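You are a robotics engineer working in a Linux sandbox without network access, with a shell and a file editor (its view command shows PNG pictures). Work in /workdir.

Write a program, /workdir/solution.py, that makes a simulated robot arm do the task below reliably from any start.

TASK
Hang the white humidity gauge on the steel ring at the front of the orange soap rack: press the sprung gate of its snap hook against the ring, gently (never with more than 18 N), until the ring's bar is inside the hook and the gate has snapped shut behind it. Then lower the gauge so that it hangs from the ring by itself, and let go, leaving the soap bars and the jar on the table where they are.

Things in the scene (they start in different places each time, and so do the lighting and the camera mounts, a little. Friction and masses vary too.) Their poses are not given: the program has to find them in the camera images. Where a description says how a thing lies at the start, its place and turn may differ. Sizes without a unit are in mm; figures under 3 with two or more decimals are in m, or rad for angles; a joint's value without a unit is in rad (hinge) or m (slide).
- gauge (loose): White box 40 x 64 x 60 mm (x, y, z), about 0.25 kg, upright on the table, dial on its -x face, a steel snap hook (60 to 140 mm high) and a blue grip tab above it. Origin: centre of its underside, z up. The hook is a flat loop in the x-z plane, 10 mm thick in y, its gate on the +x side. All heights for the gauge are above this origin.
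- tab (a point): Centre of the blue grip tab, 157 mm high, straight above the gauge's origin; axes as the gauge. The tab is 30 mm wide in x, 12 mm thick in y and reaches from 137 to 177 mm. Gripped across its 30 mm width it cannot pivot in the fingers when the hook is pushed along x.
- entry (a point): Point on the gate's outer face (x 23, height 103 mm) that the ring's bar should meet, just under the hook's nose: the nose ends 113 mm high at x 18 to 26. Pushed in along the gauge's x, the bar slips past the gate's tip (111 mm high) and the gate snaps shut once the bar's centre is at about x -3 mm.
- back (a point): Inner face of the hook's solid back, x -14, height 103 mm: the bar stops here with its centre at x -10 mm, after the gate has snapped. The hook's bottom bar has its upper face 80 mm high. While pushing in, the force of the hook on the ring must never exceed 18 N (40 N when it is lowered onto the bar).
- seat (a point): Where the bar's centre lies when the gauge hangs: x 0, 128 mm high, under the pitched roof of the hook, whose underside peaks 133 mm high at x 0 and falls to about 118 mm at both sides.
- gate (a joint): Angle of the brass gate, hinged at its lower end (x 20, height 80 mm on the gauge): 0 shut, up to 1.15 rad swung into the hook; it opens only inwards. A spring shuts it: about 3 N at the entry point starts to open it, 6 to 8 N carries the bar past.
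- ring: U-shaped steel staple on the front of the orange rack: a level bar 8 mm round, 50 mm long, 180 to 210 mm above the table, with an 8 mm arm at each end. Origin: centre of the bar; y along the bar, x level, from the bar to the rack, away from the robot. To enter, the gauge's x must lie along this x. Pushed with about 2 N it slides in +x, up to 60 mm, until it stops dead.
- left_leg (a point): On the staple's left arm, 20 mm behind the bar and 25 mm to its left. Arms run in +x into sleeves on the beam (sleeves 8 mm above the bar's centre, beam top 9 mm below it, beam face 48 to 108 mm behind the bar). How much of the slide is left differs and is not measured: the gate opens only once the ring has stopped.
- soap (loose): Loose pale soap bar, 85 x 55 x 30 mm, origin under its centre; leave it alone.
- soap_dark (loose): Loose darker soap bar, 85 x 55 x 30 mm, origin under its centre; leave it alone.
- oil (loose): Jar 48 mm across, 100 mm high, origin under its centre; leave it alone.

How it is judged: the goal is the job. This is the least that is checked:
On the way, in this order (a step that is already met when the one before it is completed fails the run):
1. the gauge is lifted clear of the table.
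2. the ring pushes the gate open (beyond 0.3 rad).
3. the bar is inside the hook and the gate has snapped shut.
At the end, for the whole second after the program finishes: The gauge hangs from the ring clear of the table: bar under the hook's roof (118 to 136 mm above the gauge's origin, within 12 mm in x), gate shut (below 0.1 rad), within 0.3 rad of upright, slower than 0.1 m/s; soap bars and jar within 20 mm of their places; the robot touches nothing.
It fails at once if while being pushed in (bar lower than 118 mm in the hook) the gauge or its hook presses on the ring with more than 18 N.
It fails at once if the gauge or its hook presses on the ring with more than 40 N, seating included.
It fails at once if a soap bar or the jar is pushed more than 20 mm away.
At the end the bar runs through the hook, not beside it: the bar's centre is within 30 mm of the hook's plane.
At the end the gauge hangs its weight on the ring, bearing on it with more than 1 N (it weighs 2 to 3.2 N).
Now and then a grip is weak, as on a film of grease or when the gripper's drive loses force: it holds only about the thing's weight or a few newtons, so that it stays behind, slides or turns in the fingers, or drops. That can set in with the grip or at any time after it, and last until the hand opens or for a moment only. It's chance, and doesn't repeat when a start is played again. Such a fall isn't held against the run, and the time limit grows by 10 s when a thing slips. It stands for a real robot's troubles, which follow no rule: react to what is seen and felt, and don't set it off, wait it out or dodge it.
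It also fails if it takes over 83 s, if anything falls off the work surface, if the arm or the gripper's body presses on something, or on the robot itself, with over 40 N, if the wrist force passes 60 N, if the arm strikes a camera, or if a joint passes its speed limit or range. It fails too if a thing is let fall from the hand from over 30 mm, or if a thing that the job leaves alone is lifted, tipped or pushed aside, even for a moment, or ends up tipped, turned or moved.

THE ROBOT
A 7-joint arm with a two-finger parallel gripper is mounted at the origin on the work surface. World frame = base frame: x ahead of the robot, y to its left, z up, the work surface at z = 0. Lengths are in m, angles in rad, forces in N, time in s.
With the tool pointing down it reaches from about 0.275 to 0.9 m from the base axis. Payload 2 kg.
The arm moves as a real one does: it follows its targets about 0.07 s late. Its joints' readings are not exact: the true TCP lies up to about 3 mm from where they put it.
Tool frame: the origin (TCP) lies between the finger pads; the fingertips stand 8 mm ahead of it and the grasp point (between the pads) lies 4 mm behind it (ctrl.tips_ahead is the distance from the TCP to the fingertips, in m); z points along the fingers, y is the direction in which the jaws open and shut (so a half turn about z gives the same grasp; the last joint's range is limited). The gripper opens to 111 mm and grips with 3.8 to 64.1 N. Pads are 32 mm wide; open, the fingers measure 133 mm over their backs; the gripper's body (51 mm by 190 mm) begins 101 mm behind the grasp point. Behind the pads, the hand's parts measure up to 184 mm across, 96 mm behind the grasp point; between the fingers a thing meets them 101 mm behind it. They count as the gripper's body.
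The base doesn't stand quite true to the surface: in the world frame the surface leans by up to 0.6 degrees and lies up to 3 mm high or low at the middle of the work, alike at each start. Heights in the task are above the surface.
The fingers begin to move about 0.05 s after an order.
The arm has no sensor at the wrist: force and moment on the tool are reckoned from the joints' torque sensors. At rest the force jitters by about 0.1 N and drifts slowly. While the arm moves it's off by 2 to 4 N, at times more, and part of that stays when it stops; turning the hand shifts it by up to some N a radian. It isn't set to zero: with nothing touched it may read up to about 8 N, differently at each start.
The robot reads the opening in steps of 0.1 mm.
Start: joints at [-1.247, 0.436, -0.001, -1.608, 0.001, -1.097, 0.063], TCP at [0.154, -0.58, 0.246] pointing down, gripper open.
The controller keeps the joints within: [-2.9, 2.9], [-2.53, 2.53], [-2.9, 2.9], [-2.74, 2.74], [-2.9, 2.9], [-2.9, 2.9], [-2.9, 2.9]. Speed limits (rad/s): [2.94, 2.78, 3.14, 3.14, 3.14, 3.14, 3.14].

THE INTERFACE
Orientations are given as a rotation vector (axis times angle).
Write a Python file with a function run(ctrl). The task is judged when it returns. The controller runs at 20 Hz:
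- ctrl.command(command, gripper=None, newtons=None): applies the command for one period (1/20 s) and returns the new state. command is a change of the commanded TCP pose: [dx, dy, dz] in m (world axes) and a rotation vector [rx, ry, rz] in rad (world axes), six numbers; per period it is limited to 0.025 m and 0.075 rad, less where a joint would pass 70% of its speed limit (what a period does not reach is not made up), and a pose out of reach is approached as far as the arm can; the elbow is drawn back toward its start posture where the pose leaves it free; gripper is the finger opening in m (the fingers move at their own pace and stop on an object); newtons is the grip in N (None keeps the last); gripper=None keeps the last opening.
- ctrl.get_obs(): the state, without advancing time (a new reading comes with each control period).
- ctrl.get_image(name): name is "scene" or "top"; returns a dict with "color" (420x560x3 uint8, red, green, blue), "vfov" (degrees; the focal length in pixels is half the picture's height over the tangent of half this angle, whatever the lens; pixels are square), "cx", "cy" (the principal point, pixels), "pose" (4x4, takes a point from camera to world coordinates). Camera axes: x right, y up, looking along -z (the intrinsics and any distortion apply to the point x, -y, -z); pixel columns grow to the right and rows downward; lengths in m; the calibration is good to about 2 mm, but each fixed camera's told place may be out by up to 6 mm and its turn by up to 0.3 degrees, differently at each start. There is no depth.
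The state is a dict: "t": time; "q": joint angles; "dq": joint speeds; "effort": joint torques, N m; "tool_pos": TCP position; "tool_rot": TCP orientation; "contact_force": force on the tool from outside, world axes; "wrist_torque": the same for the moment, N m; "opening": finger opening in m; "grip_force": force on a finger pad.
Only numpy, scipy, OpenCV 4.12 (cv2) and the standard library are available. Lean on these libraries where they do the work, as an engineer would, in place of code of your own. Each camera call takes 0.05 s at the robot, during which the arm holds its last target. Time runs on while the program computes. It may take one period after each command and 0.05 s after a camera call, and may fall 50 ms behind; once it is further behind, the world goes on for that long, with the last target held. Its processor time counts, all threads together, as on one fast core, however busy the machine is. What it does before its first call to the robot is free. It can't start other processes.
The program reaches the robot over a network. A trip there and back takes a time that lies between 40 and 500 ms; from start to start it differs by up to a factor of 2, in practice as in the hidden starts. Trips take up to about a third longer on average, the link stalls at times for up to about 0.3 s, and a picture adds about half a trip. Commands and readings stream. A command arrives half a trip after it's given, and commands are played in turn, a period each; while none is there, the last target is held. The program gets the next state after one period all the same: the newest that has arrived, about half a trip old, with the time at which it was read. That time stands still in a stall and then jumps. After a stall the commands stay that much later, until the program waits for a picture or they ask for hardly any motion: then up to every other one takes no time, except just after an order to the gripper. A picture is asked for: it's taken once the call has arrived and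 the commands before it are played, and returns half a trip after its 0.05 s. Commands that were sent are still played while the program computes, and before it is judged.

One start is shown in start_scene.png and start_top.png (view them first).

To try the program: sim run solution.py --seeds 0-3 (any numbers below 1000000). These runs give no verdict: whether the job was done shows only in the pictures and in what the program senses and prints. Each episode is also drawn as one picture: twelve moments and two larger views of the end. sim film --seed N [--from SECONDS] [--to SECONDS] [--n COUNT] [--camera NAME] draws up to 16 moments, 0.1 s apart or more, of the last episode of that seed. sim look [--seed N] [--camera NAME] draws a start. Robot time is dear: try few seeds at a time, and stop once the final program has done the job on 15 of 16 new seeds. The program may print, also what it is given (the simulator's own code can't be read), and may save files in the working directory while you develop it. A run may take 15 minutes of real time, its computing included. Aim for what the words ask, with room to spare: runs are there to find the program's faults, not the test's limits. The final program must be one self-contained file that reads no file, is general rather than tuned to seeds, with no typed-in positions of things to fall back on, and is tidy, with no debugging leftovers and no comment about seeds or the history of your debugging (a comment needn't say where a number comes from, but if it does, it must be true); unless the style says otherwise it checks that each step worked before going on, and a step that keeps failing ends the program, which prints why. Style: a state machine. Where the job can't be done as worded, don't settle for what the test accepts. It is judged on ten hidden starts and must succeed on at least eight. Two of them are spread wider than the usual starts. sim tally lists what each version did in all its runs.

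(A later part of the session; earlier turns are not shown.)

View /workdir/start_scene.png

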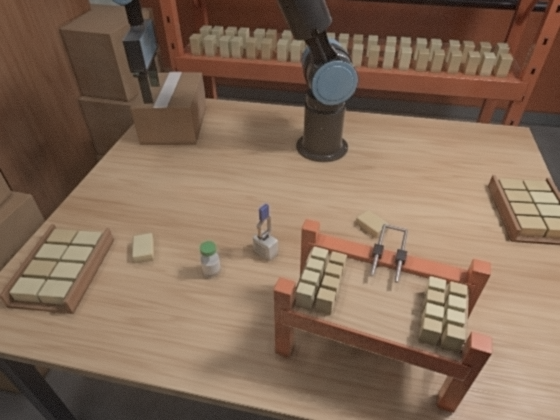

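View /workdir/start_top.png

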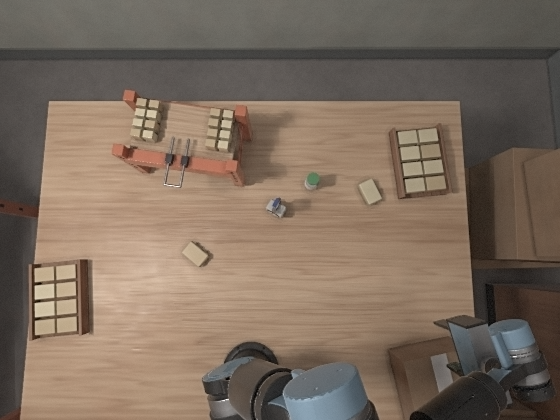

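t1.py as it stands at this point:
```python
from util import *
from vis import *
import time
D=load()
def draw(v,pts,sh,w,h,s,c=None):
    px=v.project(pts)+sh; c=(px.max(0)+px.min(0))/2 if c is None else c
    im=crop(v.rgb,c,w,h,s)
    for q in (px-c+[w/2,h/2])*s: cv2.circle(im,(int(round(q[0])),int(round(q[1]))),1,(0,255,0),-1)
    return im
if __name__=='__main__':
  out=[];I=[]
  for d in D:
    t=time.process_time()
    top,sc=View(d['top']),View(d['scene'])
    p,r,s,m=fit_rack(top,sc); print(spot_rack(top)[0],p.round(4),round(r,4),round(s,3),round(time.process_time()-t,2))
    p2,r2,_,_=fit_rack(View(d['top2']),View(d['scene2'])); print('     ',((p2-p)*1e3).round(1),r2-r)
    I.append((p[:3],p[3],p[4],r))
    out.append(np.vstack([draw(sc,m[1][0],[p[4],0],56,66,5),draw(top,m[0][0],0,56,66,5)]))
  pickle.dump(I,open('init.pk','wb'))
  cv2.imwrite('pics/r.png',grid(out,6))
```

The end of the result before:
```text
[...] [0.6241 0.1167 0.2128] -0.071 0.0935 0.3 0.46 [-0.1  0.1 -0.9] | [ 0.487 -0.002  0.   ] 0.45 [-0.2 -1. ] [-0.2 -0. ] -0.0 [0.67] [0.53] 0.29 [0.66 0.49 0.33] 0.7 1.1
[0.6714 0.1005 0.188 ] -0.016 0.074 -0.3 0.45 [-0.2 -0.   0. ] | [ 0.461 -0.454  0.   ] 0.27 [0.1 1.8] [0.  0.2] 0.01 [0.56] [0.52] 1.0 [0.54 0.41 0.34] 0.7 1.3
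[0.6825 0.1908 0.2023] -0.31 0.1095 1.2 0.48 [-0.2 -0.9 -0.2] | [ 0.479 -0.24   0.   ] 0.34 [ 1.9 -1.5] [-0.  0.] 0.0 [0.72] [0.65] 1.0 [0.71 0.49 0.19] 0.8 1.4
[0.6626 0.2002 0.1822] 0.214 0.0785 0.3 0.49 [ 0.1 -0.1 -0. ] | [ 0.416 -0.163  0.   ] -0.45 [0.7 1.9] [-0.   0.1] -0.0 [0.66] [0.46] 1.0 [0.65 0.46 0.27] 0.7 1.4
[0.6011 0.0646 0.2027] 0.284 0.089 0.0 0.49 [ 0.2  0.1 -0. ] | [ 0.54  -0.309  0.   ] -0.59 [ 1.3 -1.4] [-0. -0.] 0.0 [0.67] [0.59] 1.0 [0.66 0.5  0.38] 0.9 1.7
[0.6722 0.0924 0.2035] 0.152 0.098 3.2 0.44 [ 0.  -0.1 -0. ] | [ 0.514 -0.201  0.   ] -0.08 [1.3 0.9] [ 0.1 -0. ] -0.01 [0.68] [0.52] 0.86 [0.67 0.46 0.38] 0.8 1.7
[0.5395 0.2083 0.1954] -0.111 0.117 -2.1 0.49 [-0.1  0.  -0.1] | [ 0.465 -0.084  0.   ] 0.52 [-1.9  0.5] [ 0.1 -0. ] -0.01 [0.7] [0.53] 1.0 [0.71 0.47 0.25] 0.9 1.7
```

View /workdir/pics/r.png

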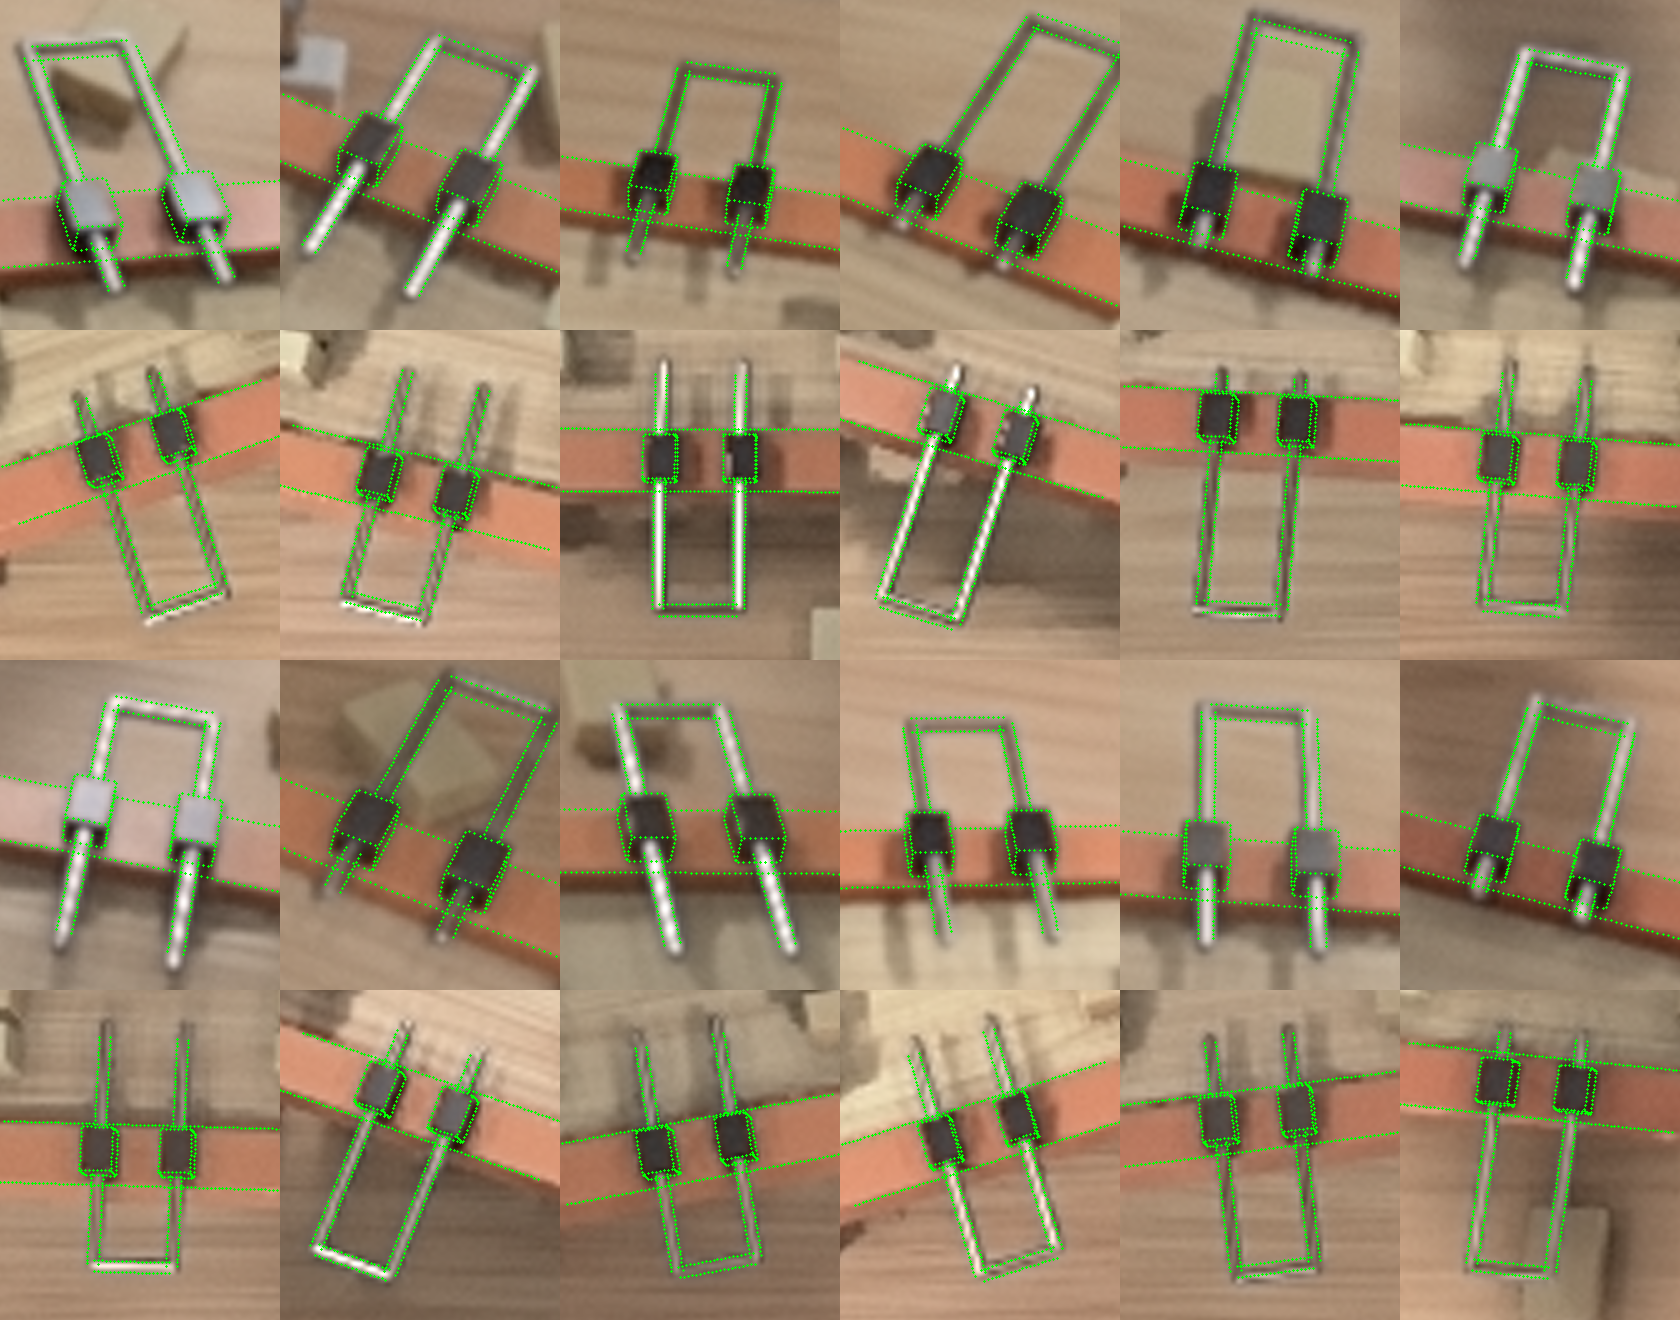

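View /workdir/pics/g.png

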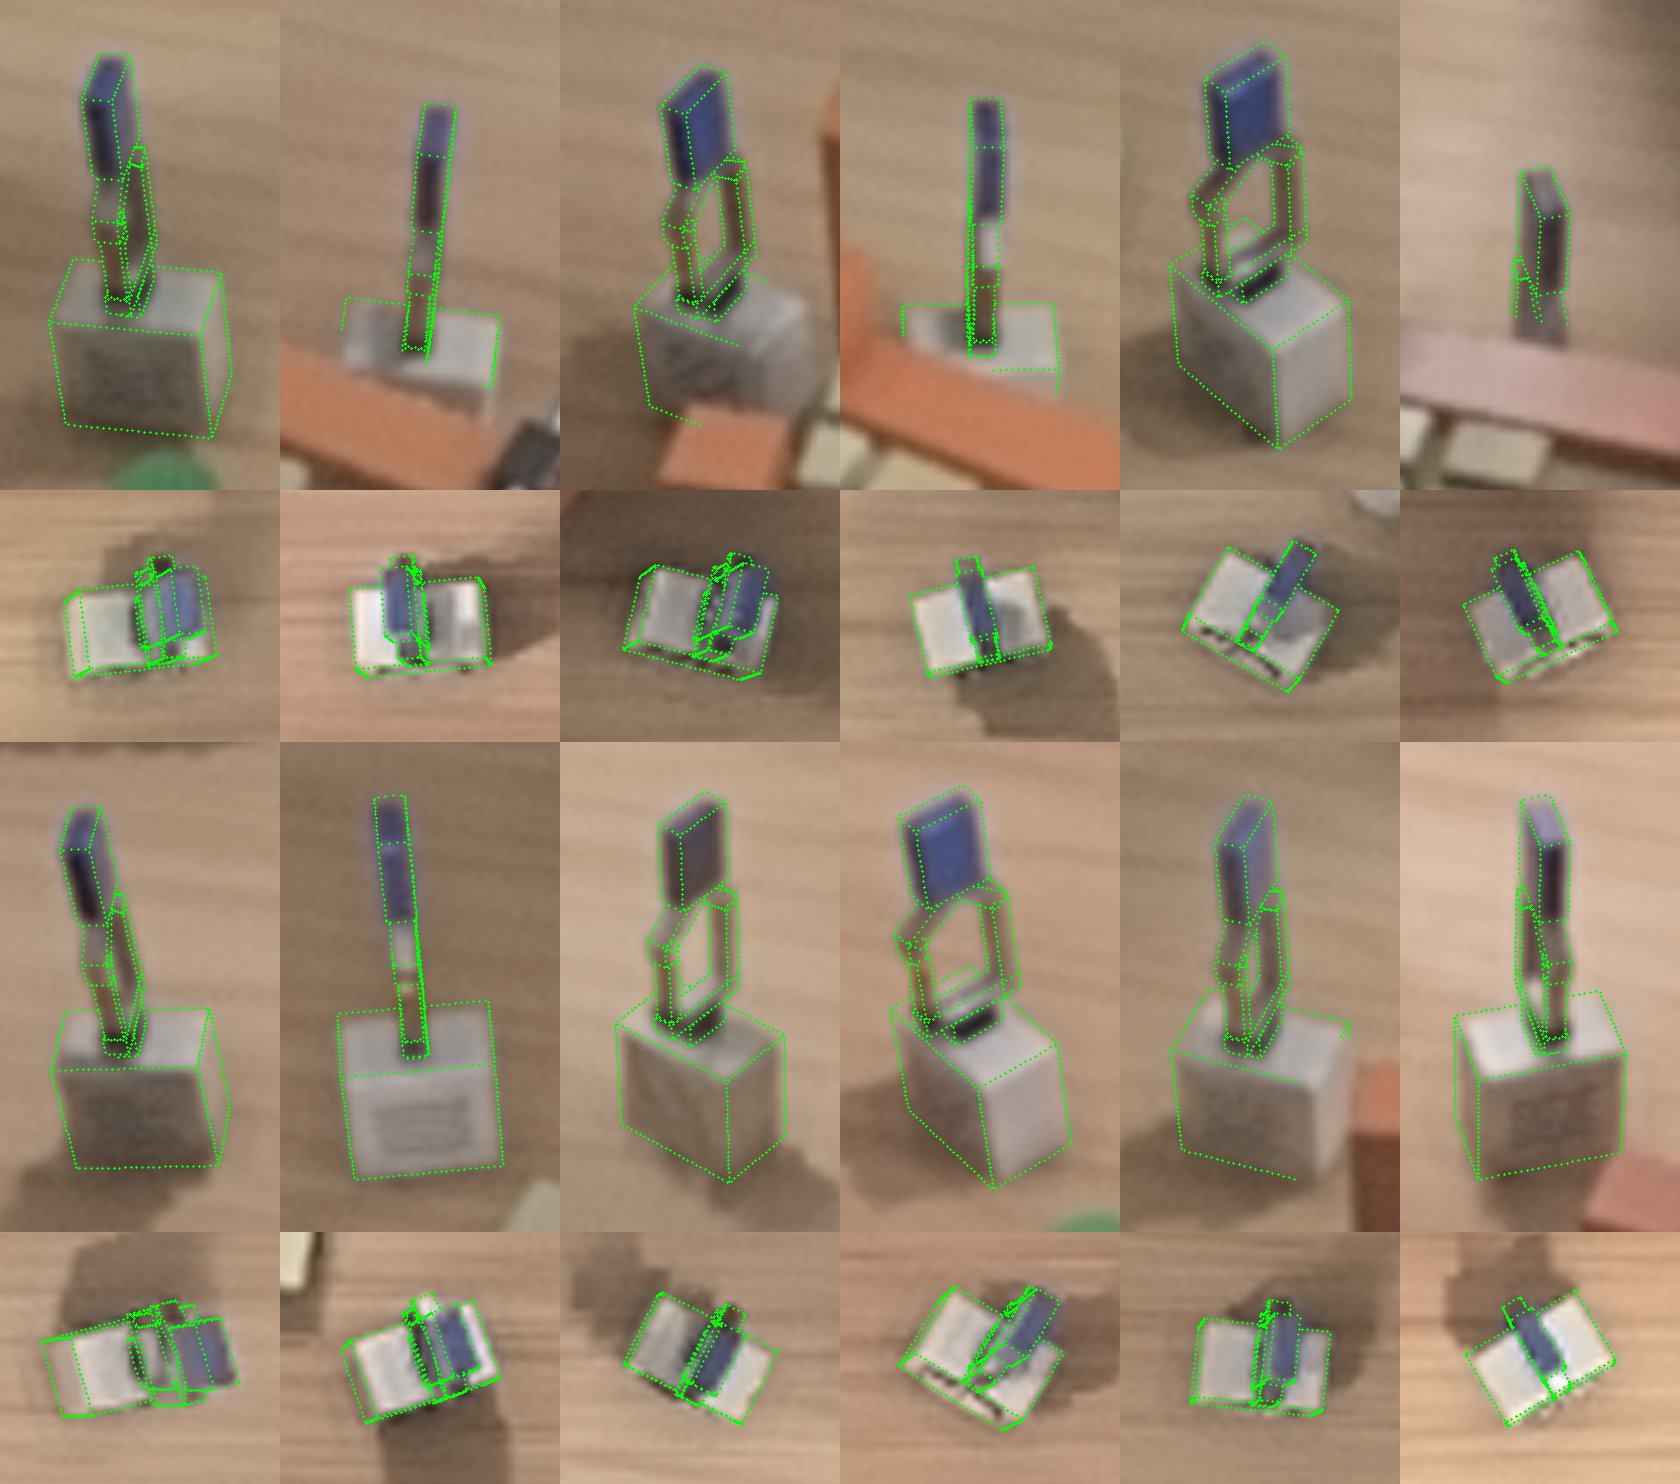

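```bash
cd /workdir; mkdir -p logs; cp vis.py exp1.py; cat >> exp1.py <<'E'

import pickle,os
def down(yaw):
    return Rotation.from_matrix(yawed(yaw-np.pi/2)@np.diag([1,-1,-1.]))
def run(ctrl):
    L=[];PH=['start'];IM={}
    o=ctrl.get_obs(); S=dict(p=np.array(o['tool_pos']),r=Rotation.from_rotvec(o['tool_rot']),o=o)
    def step(p=None,r=None,**k):
        p=S['p'] if p is None else p; r=S['r'] if r is None else r
        S['o']=ctrl.command(np.r_[p-S['p'],(r*S['r'].inv()).as_rotvec()],**k); S['p']=p;S['r']=r
        L.append((PH[0],p.copy(),S['o'])); return S['o']
    def move(p,r=None,v=.25):
        p0,r0=S['p'],S['r']; w=np.zeros(3) if r is None else (r*r0.inv()).as_rotvec()
        T=max(.4,1.5*np.linalg.norm(p-p0)/v,1.5*np.linalg.norm(w)/.9); n=int(T*20)+1
        for i in range(1,n+1):
            s=i/n;s=s*s*(3-2*s); step(p0+s*(p-p0),Rotation.from_rotvec(s*w)*r0)
    def wait(n,**k):
        for _ in range(n): step(**k)
    def snap(n):
        IM[n]=(ctrl.get_image('scene'),ctrl.get_image('top'),ctrl.get_obs())
    snap('start'); sc,top=View(IM['start'][0]),View(IM['start'][1])
    k=Rack(top,sc); g,yaw,sh,*_=find_standing_gauge(top,sc,k)
    g2=sc.at_height(sc.project(g+[0,0,.12])+sh,.12); dz=0
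    A=np.array([(sc.project(g+[0,0,.12]+e*1e-3)-sc.project(g+[0,0,.12])) for e in np.eye(3)]).T
    dz=sh[1]/A[1,2]*1e-3
    print('t',ctrl.get_obs()['t'],k.origin,k.yaw,k.reach,g,yaw,sh,dz,g2)
    g[:2]=(g[:2]+g2[:2])/2
    bar=k.origin-[0,0,dz]
    step(gripper=.065)
    move(np.r_[g[:2],.28],down(yaw),.35); PH[0]='desc'; move(np.r_[g[:2],.153]); wait(6)
    PH[0]='grip';wait(20,gripper=0.0,newtons=50); snap('grip')
    z=bar[2]-.103+.153
    PH[0]='lift';move(np.r_[g[:2],z],v=.15);wait(6)
    X=yawed(k.yaw)[:,0]
    at=lambda x,h=.103: bar+X*(-.068-x)+UP*(.153-h)
    PH[0]='carry';move(at(.11),down(k.yaw),.2);wait(10);snap('held')
    PH[0]='app';move(at(k.reach-.068+.04),v=.08);wait(10)
    f0=S['o']['contact_force']; PH[0]='push'
    while (S['p']-at(0))@X<.018:
        v=.025 if (S['p']-at(.04))@X<0 else .008
        o=step(S['p']+X*v/20)
        if -(o['contact_force']-f0)@X>12: print('force stop');break
    PH[0]='hold';wait(2);xb=S['p'];
    PH[0]='back';move(np.array(S['o']['tool_pos'])*[1,1,0]+UP*z-X*.009,v=.03);wait(10);snap('in')
    f0=S['o']['contact_force']; PH[0]='seat'
    while S['p'][2]>z-.034:
        o=step(S['p']-UP*.008/20)
        if (o['contact_force']-f0)[2]>7: print('seat',z-o['tool_pos'][2]);break
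    wait(10);PH[0]='open';wait(15,gripper=.055);PH[0]='up';move(S['p']+UP*.08);wait(5);snap('end')
    move(S['p']+[-.1,-.25,0]);snap('end2')
    pickle.dump(dict(L=L,IM=IM,X=X,at0=at(0),k=(k.origin,k.yaw,k.reach),g=(g,yaw)),open(f"/workdir/logs/e{len(os.listdir('/workdir/logs')):02d}.pkl",'wb'))
E
sim run exp1.py --seeds 0-1
```

```text
seed 0: ran (30.39 s, 0.63 s of it while the program computed)
  peaks (forces smoothed over 0.04 s; joint_speed as a share of its limit): {'wrist_N': 26.65, 'joint_speed': 0.29}
  printed:
    t 1.1583 [0.68369734 0.08226395 0.19554649] -0.24344618135107293 0.08050000000000002 [ 0.51071387 -0.00271564  0.        ] 0.08815787018361151 [ 0.407547   -3.87982941] 0.01504224245197995 [ 0.49508907 -0.00457276  0.12      ]
    force stop
    seat 0.02255406060334625
seed 1: ran (32.53 s, 0.74 s of it while the program computed)
  peaks (forces smoothed over 0.04 s; joint_speed as a share of its limit): {'wrist_N': 13.9, 'joint_speed': 0.26}
  printed:
    t 1.1417 [0.66722101 0.20689082 0.178726  ] 0.3114673791547676 0.10550000000000004 [ 0.49412758 -0.28976569  0.        ] 0.08910746311500808 [-2.51826574  2.64503688] -0.009829196687485376 [ 0.50667035 -0.29292535  0.12      ]
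    seat 0.02553841292627429
seed 0 drawn, picture: /workdir/pics/film_14_0.png
seed 1 drawn, picture: /workdir/pics/film_14_1.png
2 run
```

```bash
cd /workdir; cat > plot.py <<'E'
import pickle,numpy as np,cv2,sys
def panel(x,ys,w=800,h=330,title='',yr=None):
    im=np.full((h,w,3),255,'u1'); x=np.asarray(x)
    lo,hi=yr or (min(np.min(y) for y in ys),max(np.max(y) for y in ys)); hi+=1e-6
    X=lambda v:40+(v-x.min())/(np.ptp(x)+1e-9)*(w-50); Y=lambda v:h-20-(v-lo)/(hi-lo)*(h-40)
    def ticks(a,b):
        s=10**np.floor(np.log10((b-a)/4+1e-9)); s*=[1,2,5][int(np.searchsorted([2,5],(b-a)/4/s))]
        return np.arange(np.ceil(a/s)*s,b,s)
    for v in ticks(lo,hi): cv2.line(im,(40,int(Y(v))),(w,int(Y(v))),(220,)*3);cv2.putText(im,f'{v:.3g}',(0,int(Y(v))),0,.4,(0,0,0))
    for v in ticks(x.min(),x.max()+1e-6): cv2.line(im,(int(X(v)),0),(int(X(v)),h-20),(220,)*3);cv2.putText(im,f'{v:.3g}',(int(X(v))-8,h-5),0,.4,(0,0,0))
    for y,c in zip(ys,[(0,0,255),(0,160,0),(255,0,0),(0,0,0),(200,0,200)]): cv2.polylines(im,[np.c_[X(x),Y(np.asarray(y))].astype('i4')],False,c,1,16)
    cv2.putText(im,title,(50,14),0,.5,(0,0,0)); return im
if __name__=='__main__':
  cols=[]
  for f in sys.argv[1:]:
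    d=pickle.load(open(f,'rb'));L=d['L'];X=d['X'];B=np.array([X,np.cross([0,0,1],X),[0,0,1]])
    ph=np.array([l[0] for l in L]);C=np.array([l[1] for l in L]);g=lambda k:np.array([l[2][k] for l in L])
    P,F,t=g('tool_pos'),g('contact_force')@B.T,g('t');T=g('wrist_torque')@B.T
    print(f,d['k'],[(p,round(t[ph==p][0],1),round(g('opening')[ph==p][-1],4),round(g('grip_force')[ph==p][-1],1),((P-C)[ph==p][-1]*1e3).round(1)) for p in dict.fromkeys(ph)])
    m=np.isin(ph,['push','hold']);x=(P-d['at0'])@X*1e3
    s=np.isin(ph,['seat','open'])
    cols.append(np.vstack([panel(t,F.T,title=f+' F(t)'),panel(x[m],list(F[m].T-F[m][0][:,None])+[(T[m,1]-T[m][0,1])*10],title='push F(x), black Ty*10'),panel(t[m],[(C-P)[m]@X*1e3,g('opening')[m]*1e3-30],title='lead, opening'),panel(P[s,2]*1e3,F[s].T-F[s][0][:,None],title='seat')]))
  cv2.imwrite('pics/p.png',np.hstack(cols))
E
python3 plot.py logs/e00.pkl logs/e01.pkl
```

View /workdir/pics/p.png

View /workdir/pics/film_14_0.png

```text
logs/e00.pkl (array([0.68369734, 0.08226395, 0.19554649]), np.float64(-0.24344618135107293), np.float64(0.08050000000000002)) [(np.str_('start'), np.float64(1.2), np.float64(0.065), np.float64(0.0), array([-7.5, -8.9,  0.7])), (np.str_('desc'), np.float64(4.2), np.float64(0.065), np.float64(0.0), array([-1.5, -1. , -1.5])), (np.str_('grip'), np.float64(5.3), np.float64(0.0296), np.float64(49.7), array([ 0.7, -0.3,  1.5])), (np.str_('lift'), np.float64(6.8), np.float64(0.0296), np.float64(49.8), array([ 0.3, -0. ,  1.5])), (np.str_('carry'), np.float64(7.9), np.float64(0.0296), np.float64(49.8), array([-0.2, -0.7,  0.2])), (np.str_('app'), np.float64(10.0), np.float64(0.0296), np.float64(49.8), array([-0. , -0.3,  0.1])), (np.str_('push'), np.float64(11.6), np.float64(0.0296), np.float64(49.7), array([-7.7,  1.5, -1. ])), (np.str_('hold'), np.float64(18.6), np.float64(0.0296), np.float64(49.7), array([-7.6,  1.4, -1.2])), (np.str_('back'), np.float64(18.8), np.float64(0.0296), np.float64(49.8), array([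 0.2, -0. ,  0.7])), (np.str_('seat'), np.float64(20.7), np.float64(0.0296), np.float64(49.7), array([-1.4,  0.3,  3.3])), (np.str_('open'), np.float64(24.5), np.float64(0.055), np.float64(0.0), array([-0. ,  0.4,  0.1])), (np.str_('up'), np.float64(25.3), np.float64(0.055), np.float64(0.0), array([14.5, 37.2,  1.1]))]
logs/e01.pkl (array([0.66722101, 0.20689082, 0.178726  ]), np.float64(0.3114673791547676), np.float64(0.10550000000000004)) [(np.str_('start'), np.float64(1.2), np.float64(0.065), np.float64(0.0), array([-11.5,  -8.1,   0.4])), (np.str_('desc'), np.float64(3.2), np.float64(0.065), np.float64(0.0), array([-1.4, -0.2, -1. ])), (np.str_('grip'), np.float64(4.3), np.float64(0.0296), np.float64(50.0), array([ 0.3, -0.4,  1.4])), (np.str_('lift'), np.float64(5.8), np.float64(0.0296), np.float64(50.0), array([ 0.2, -0.2,  1.2])), (np.str_('carry'), np.float64(7.0), np.float64(0.0296), np.float64(50.0), array([ 0.1, -0.5,  0.5])), (np.str_('app'), np.float64(11.3), np.float64(0.0296), np.float64(50.0), array([-0.4, -0.1,  0.1])), (np.str_('push'), np.float64(12.5), np.float64(0.0296), np.float64(50.1), array([-4.9, -1.8, -0.3])), (np.str_('hold'), np.float64(21.2), np.float64(0.0296), np.float64(50.1), array([-4.7, -1.8, -0.5])), (np.str_('back'), np.float64(21.3), np.float64(0.0296), np.float64(50.0), array([0.2, 0. , 0.8])), (np.str_('seat'), np.float64(23.1), np.float64(0.0296), np.float64(50.0), array([-0.8, -0.7,  2. ])), (np.str_('open'), np.float64(27.0), np.float64(0.055), np.float64(0.0), array([ 0.5, -0. ,  0.2])), (np.str_('up'), np.float64(27.8), np.float64(0.055), np.float64(0.0), array([3.3, 8.6, 1.2]))]
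```

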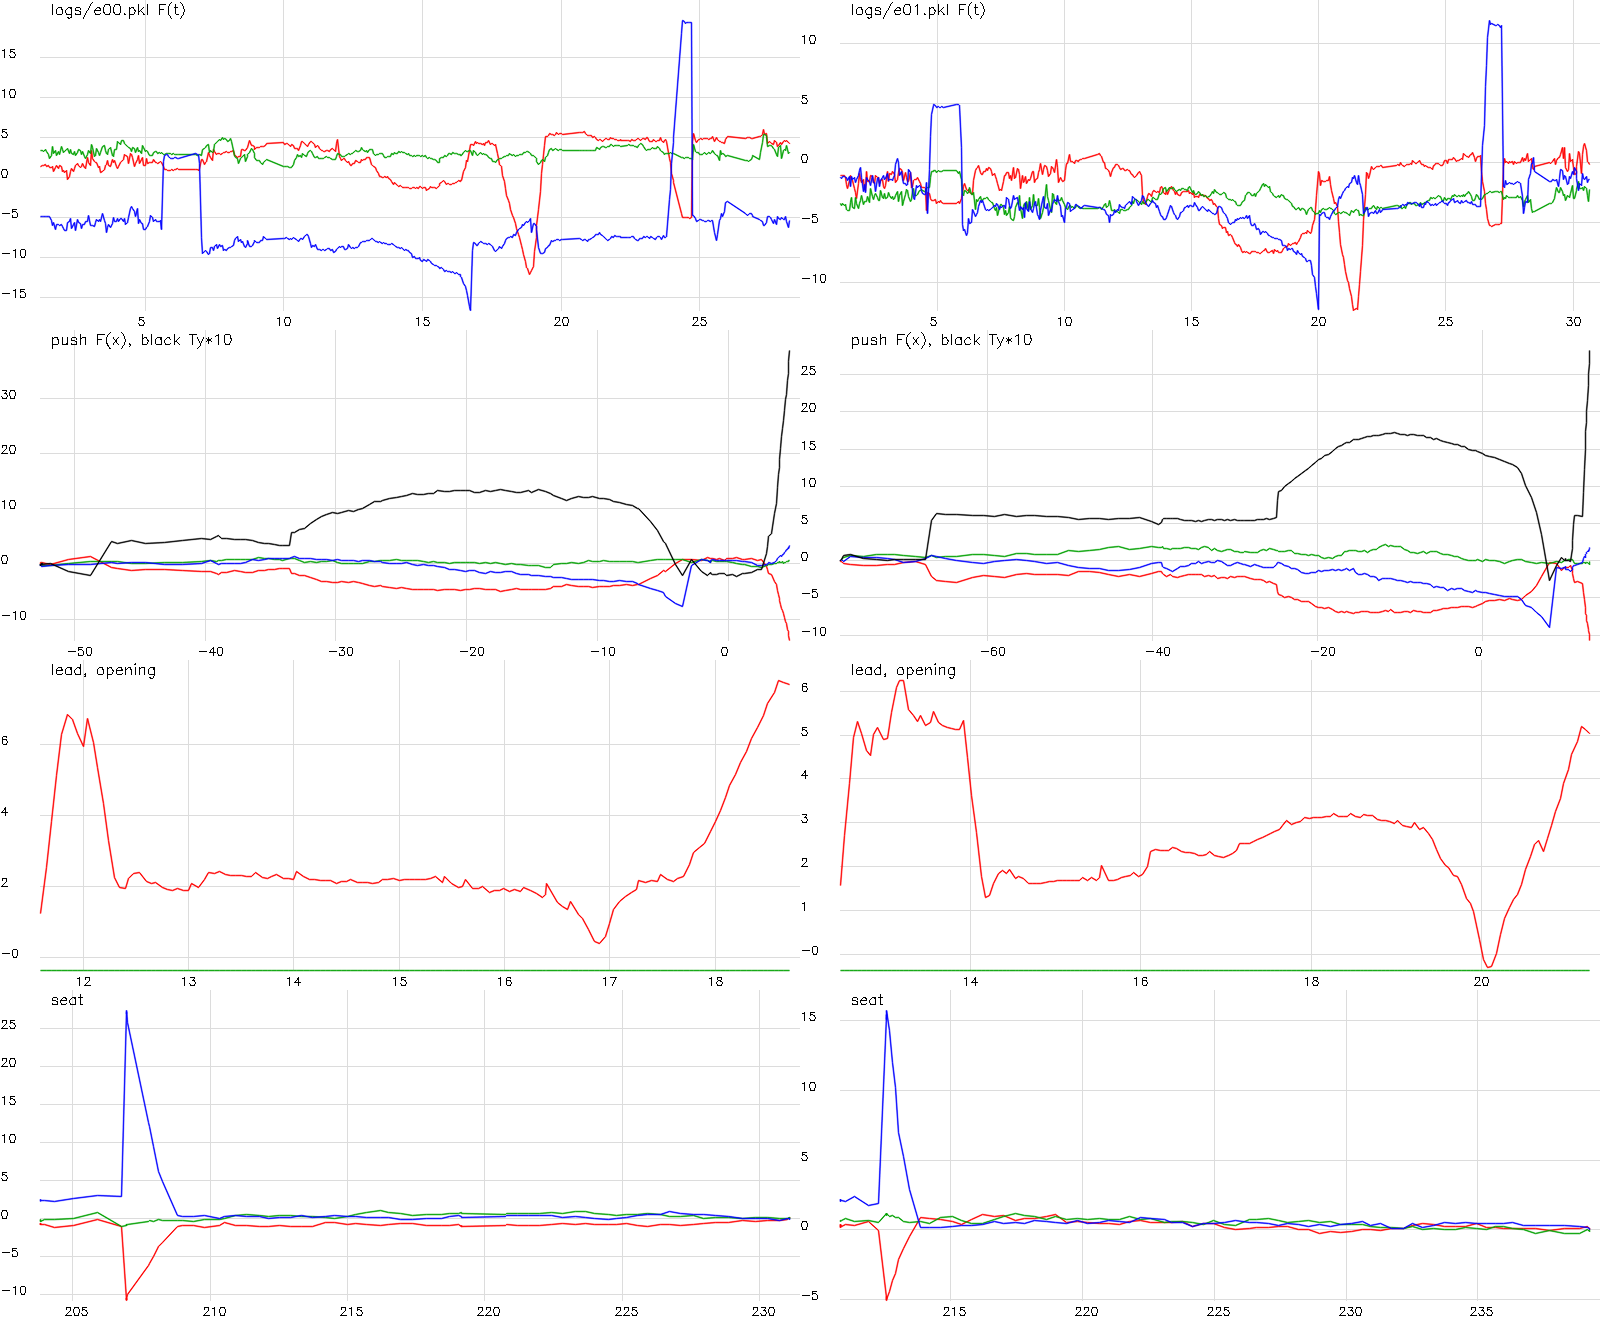

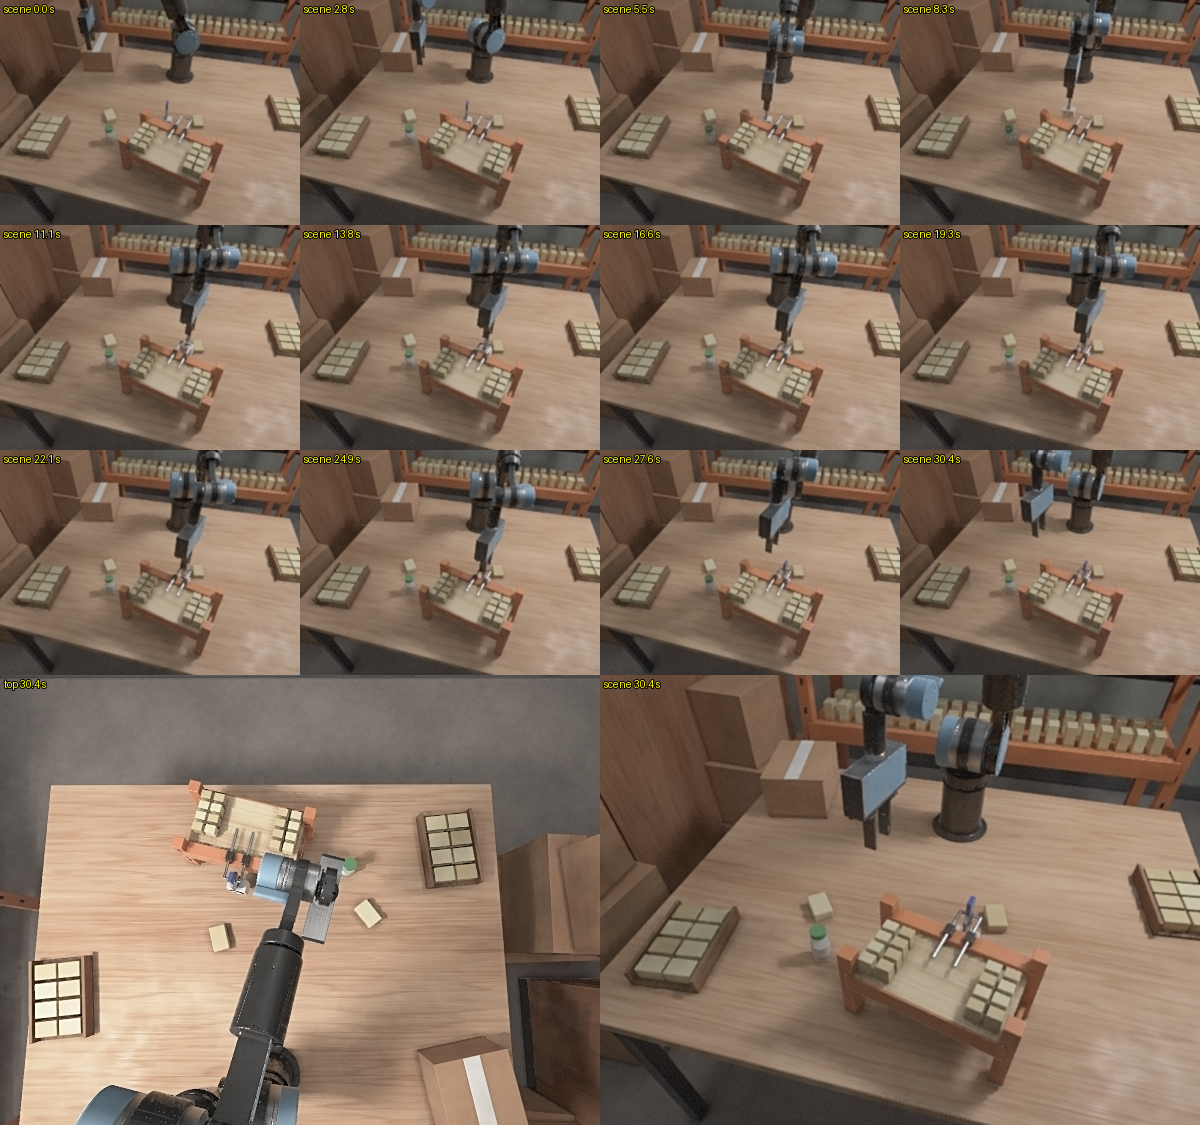

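```bash
cd /workdir; cat > t5.py <<'E'
from t1 import *
out=[]
FING=[block(15,28,-16,16,145,260),block(-28,-15,-16,16,145,260),block(-95,95,-26,26,250,350)]
for f in('logs/e00.pkl','logs/e01.pkl'):
    d=pickle.load(open(f,'rb'));IM=d['IM']
    k=Rack(View(IM['start'][1]),View(IM['start'][0]))
    for n in('grip','held','in','end','end2'):
        sc=View(IM[n][0]);o=IM['in' if n[0]=='e' else n][2];R=Rotation.from_rotvec(o['tool_rot']).as_matrix()@np.diag([1,-1,-1.])@yawed(np.pi/2)
        g=o['tool_pos']-R[:,2]*.153-UP*.025*(n[0]=='e')
        m=GaugeMatcher(sc,k,g,R,FING*(n[0]!='e'));sh,s=m.best_shift(g,R,8);print(n,sh,s,m.share)
        out.append(np.vstack([draw(sc,m.points@R.T+g,sh,48,90,7,sc.project(g+UP*.11)),crop(sc.rgb,sc.project(g+UP*.11),48,90,7)]))
cv2.imwrite('pics/g.png',grid(out[:5],5));cv2.imwrite('pics/r.png',grid(out[5:],5))
E
python3 t5.py
```

View /workdir/pics/g.png

View /workdir/pics/r.png

```text
grip [ 0.61502075 -2.34617615] 0.6177702057075923 0.575098814229249
held [-0.28382874 -2.43862915] 0.543202776989548 0.7437858508604207
in [-0.59590149 -2.11075592] 0.5598172763426004 0.4007707129094412
end [ 0.05353928 -3.42045403] 0.5554359534577055 0.49903660886319845
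end2 [ 0.09667969 -3.55029297] 0.5561664188073152 0.49903660886319845
grip [-1.08666992  0.97351074] 0.5241082881478214 0.7761194029850746
held [-3.0749054  1.0606308] 0.5547040793312508 0.8348794063079777
in [-3.19658232  1.85673618] 0.5908070409124595 0.6108007448789572
end [-4.27832031  2.01220703] 0.5807825192399296 0.6182495344506518
end2 [-3.93517208  1.66270971] 0.5733469220451128 0.6182495344506518
```

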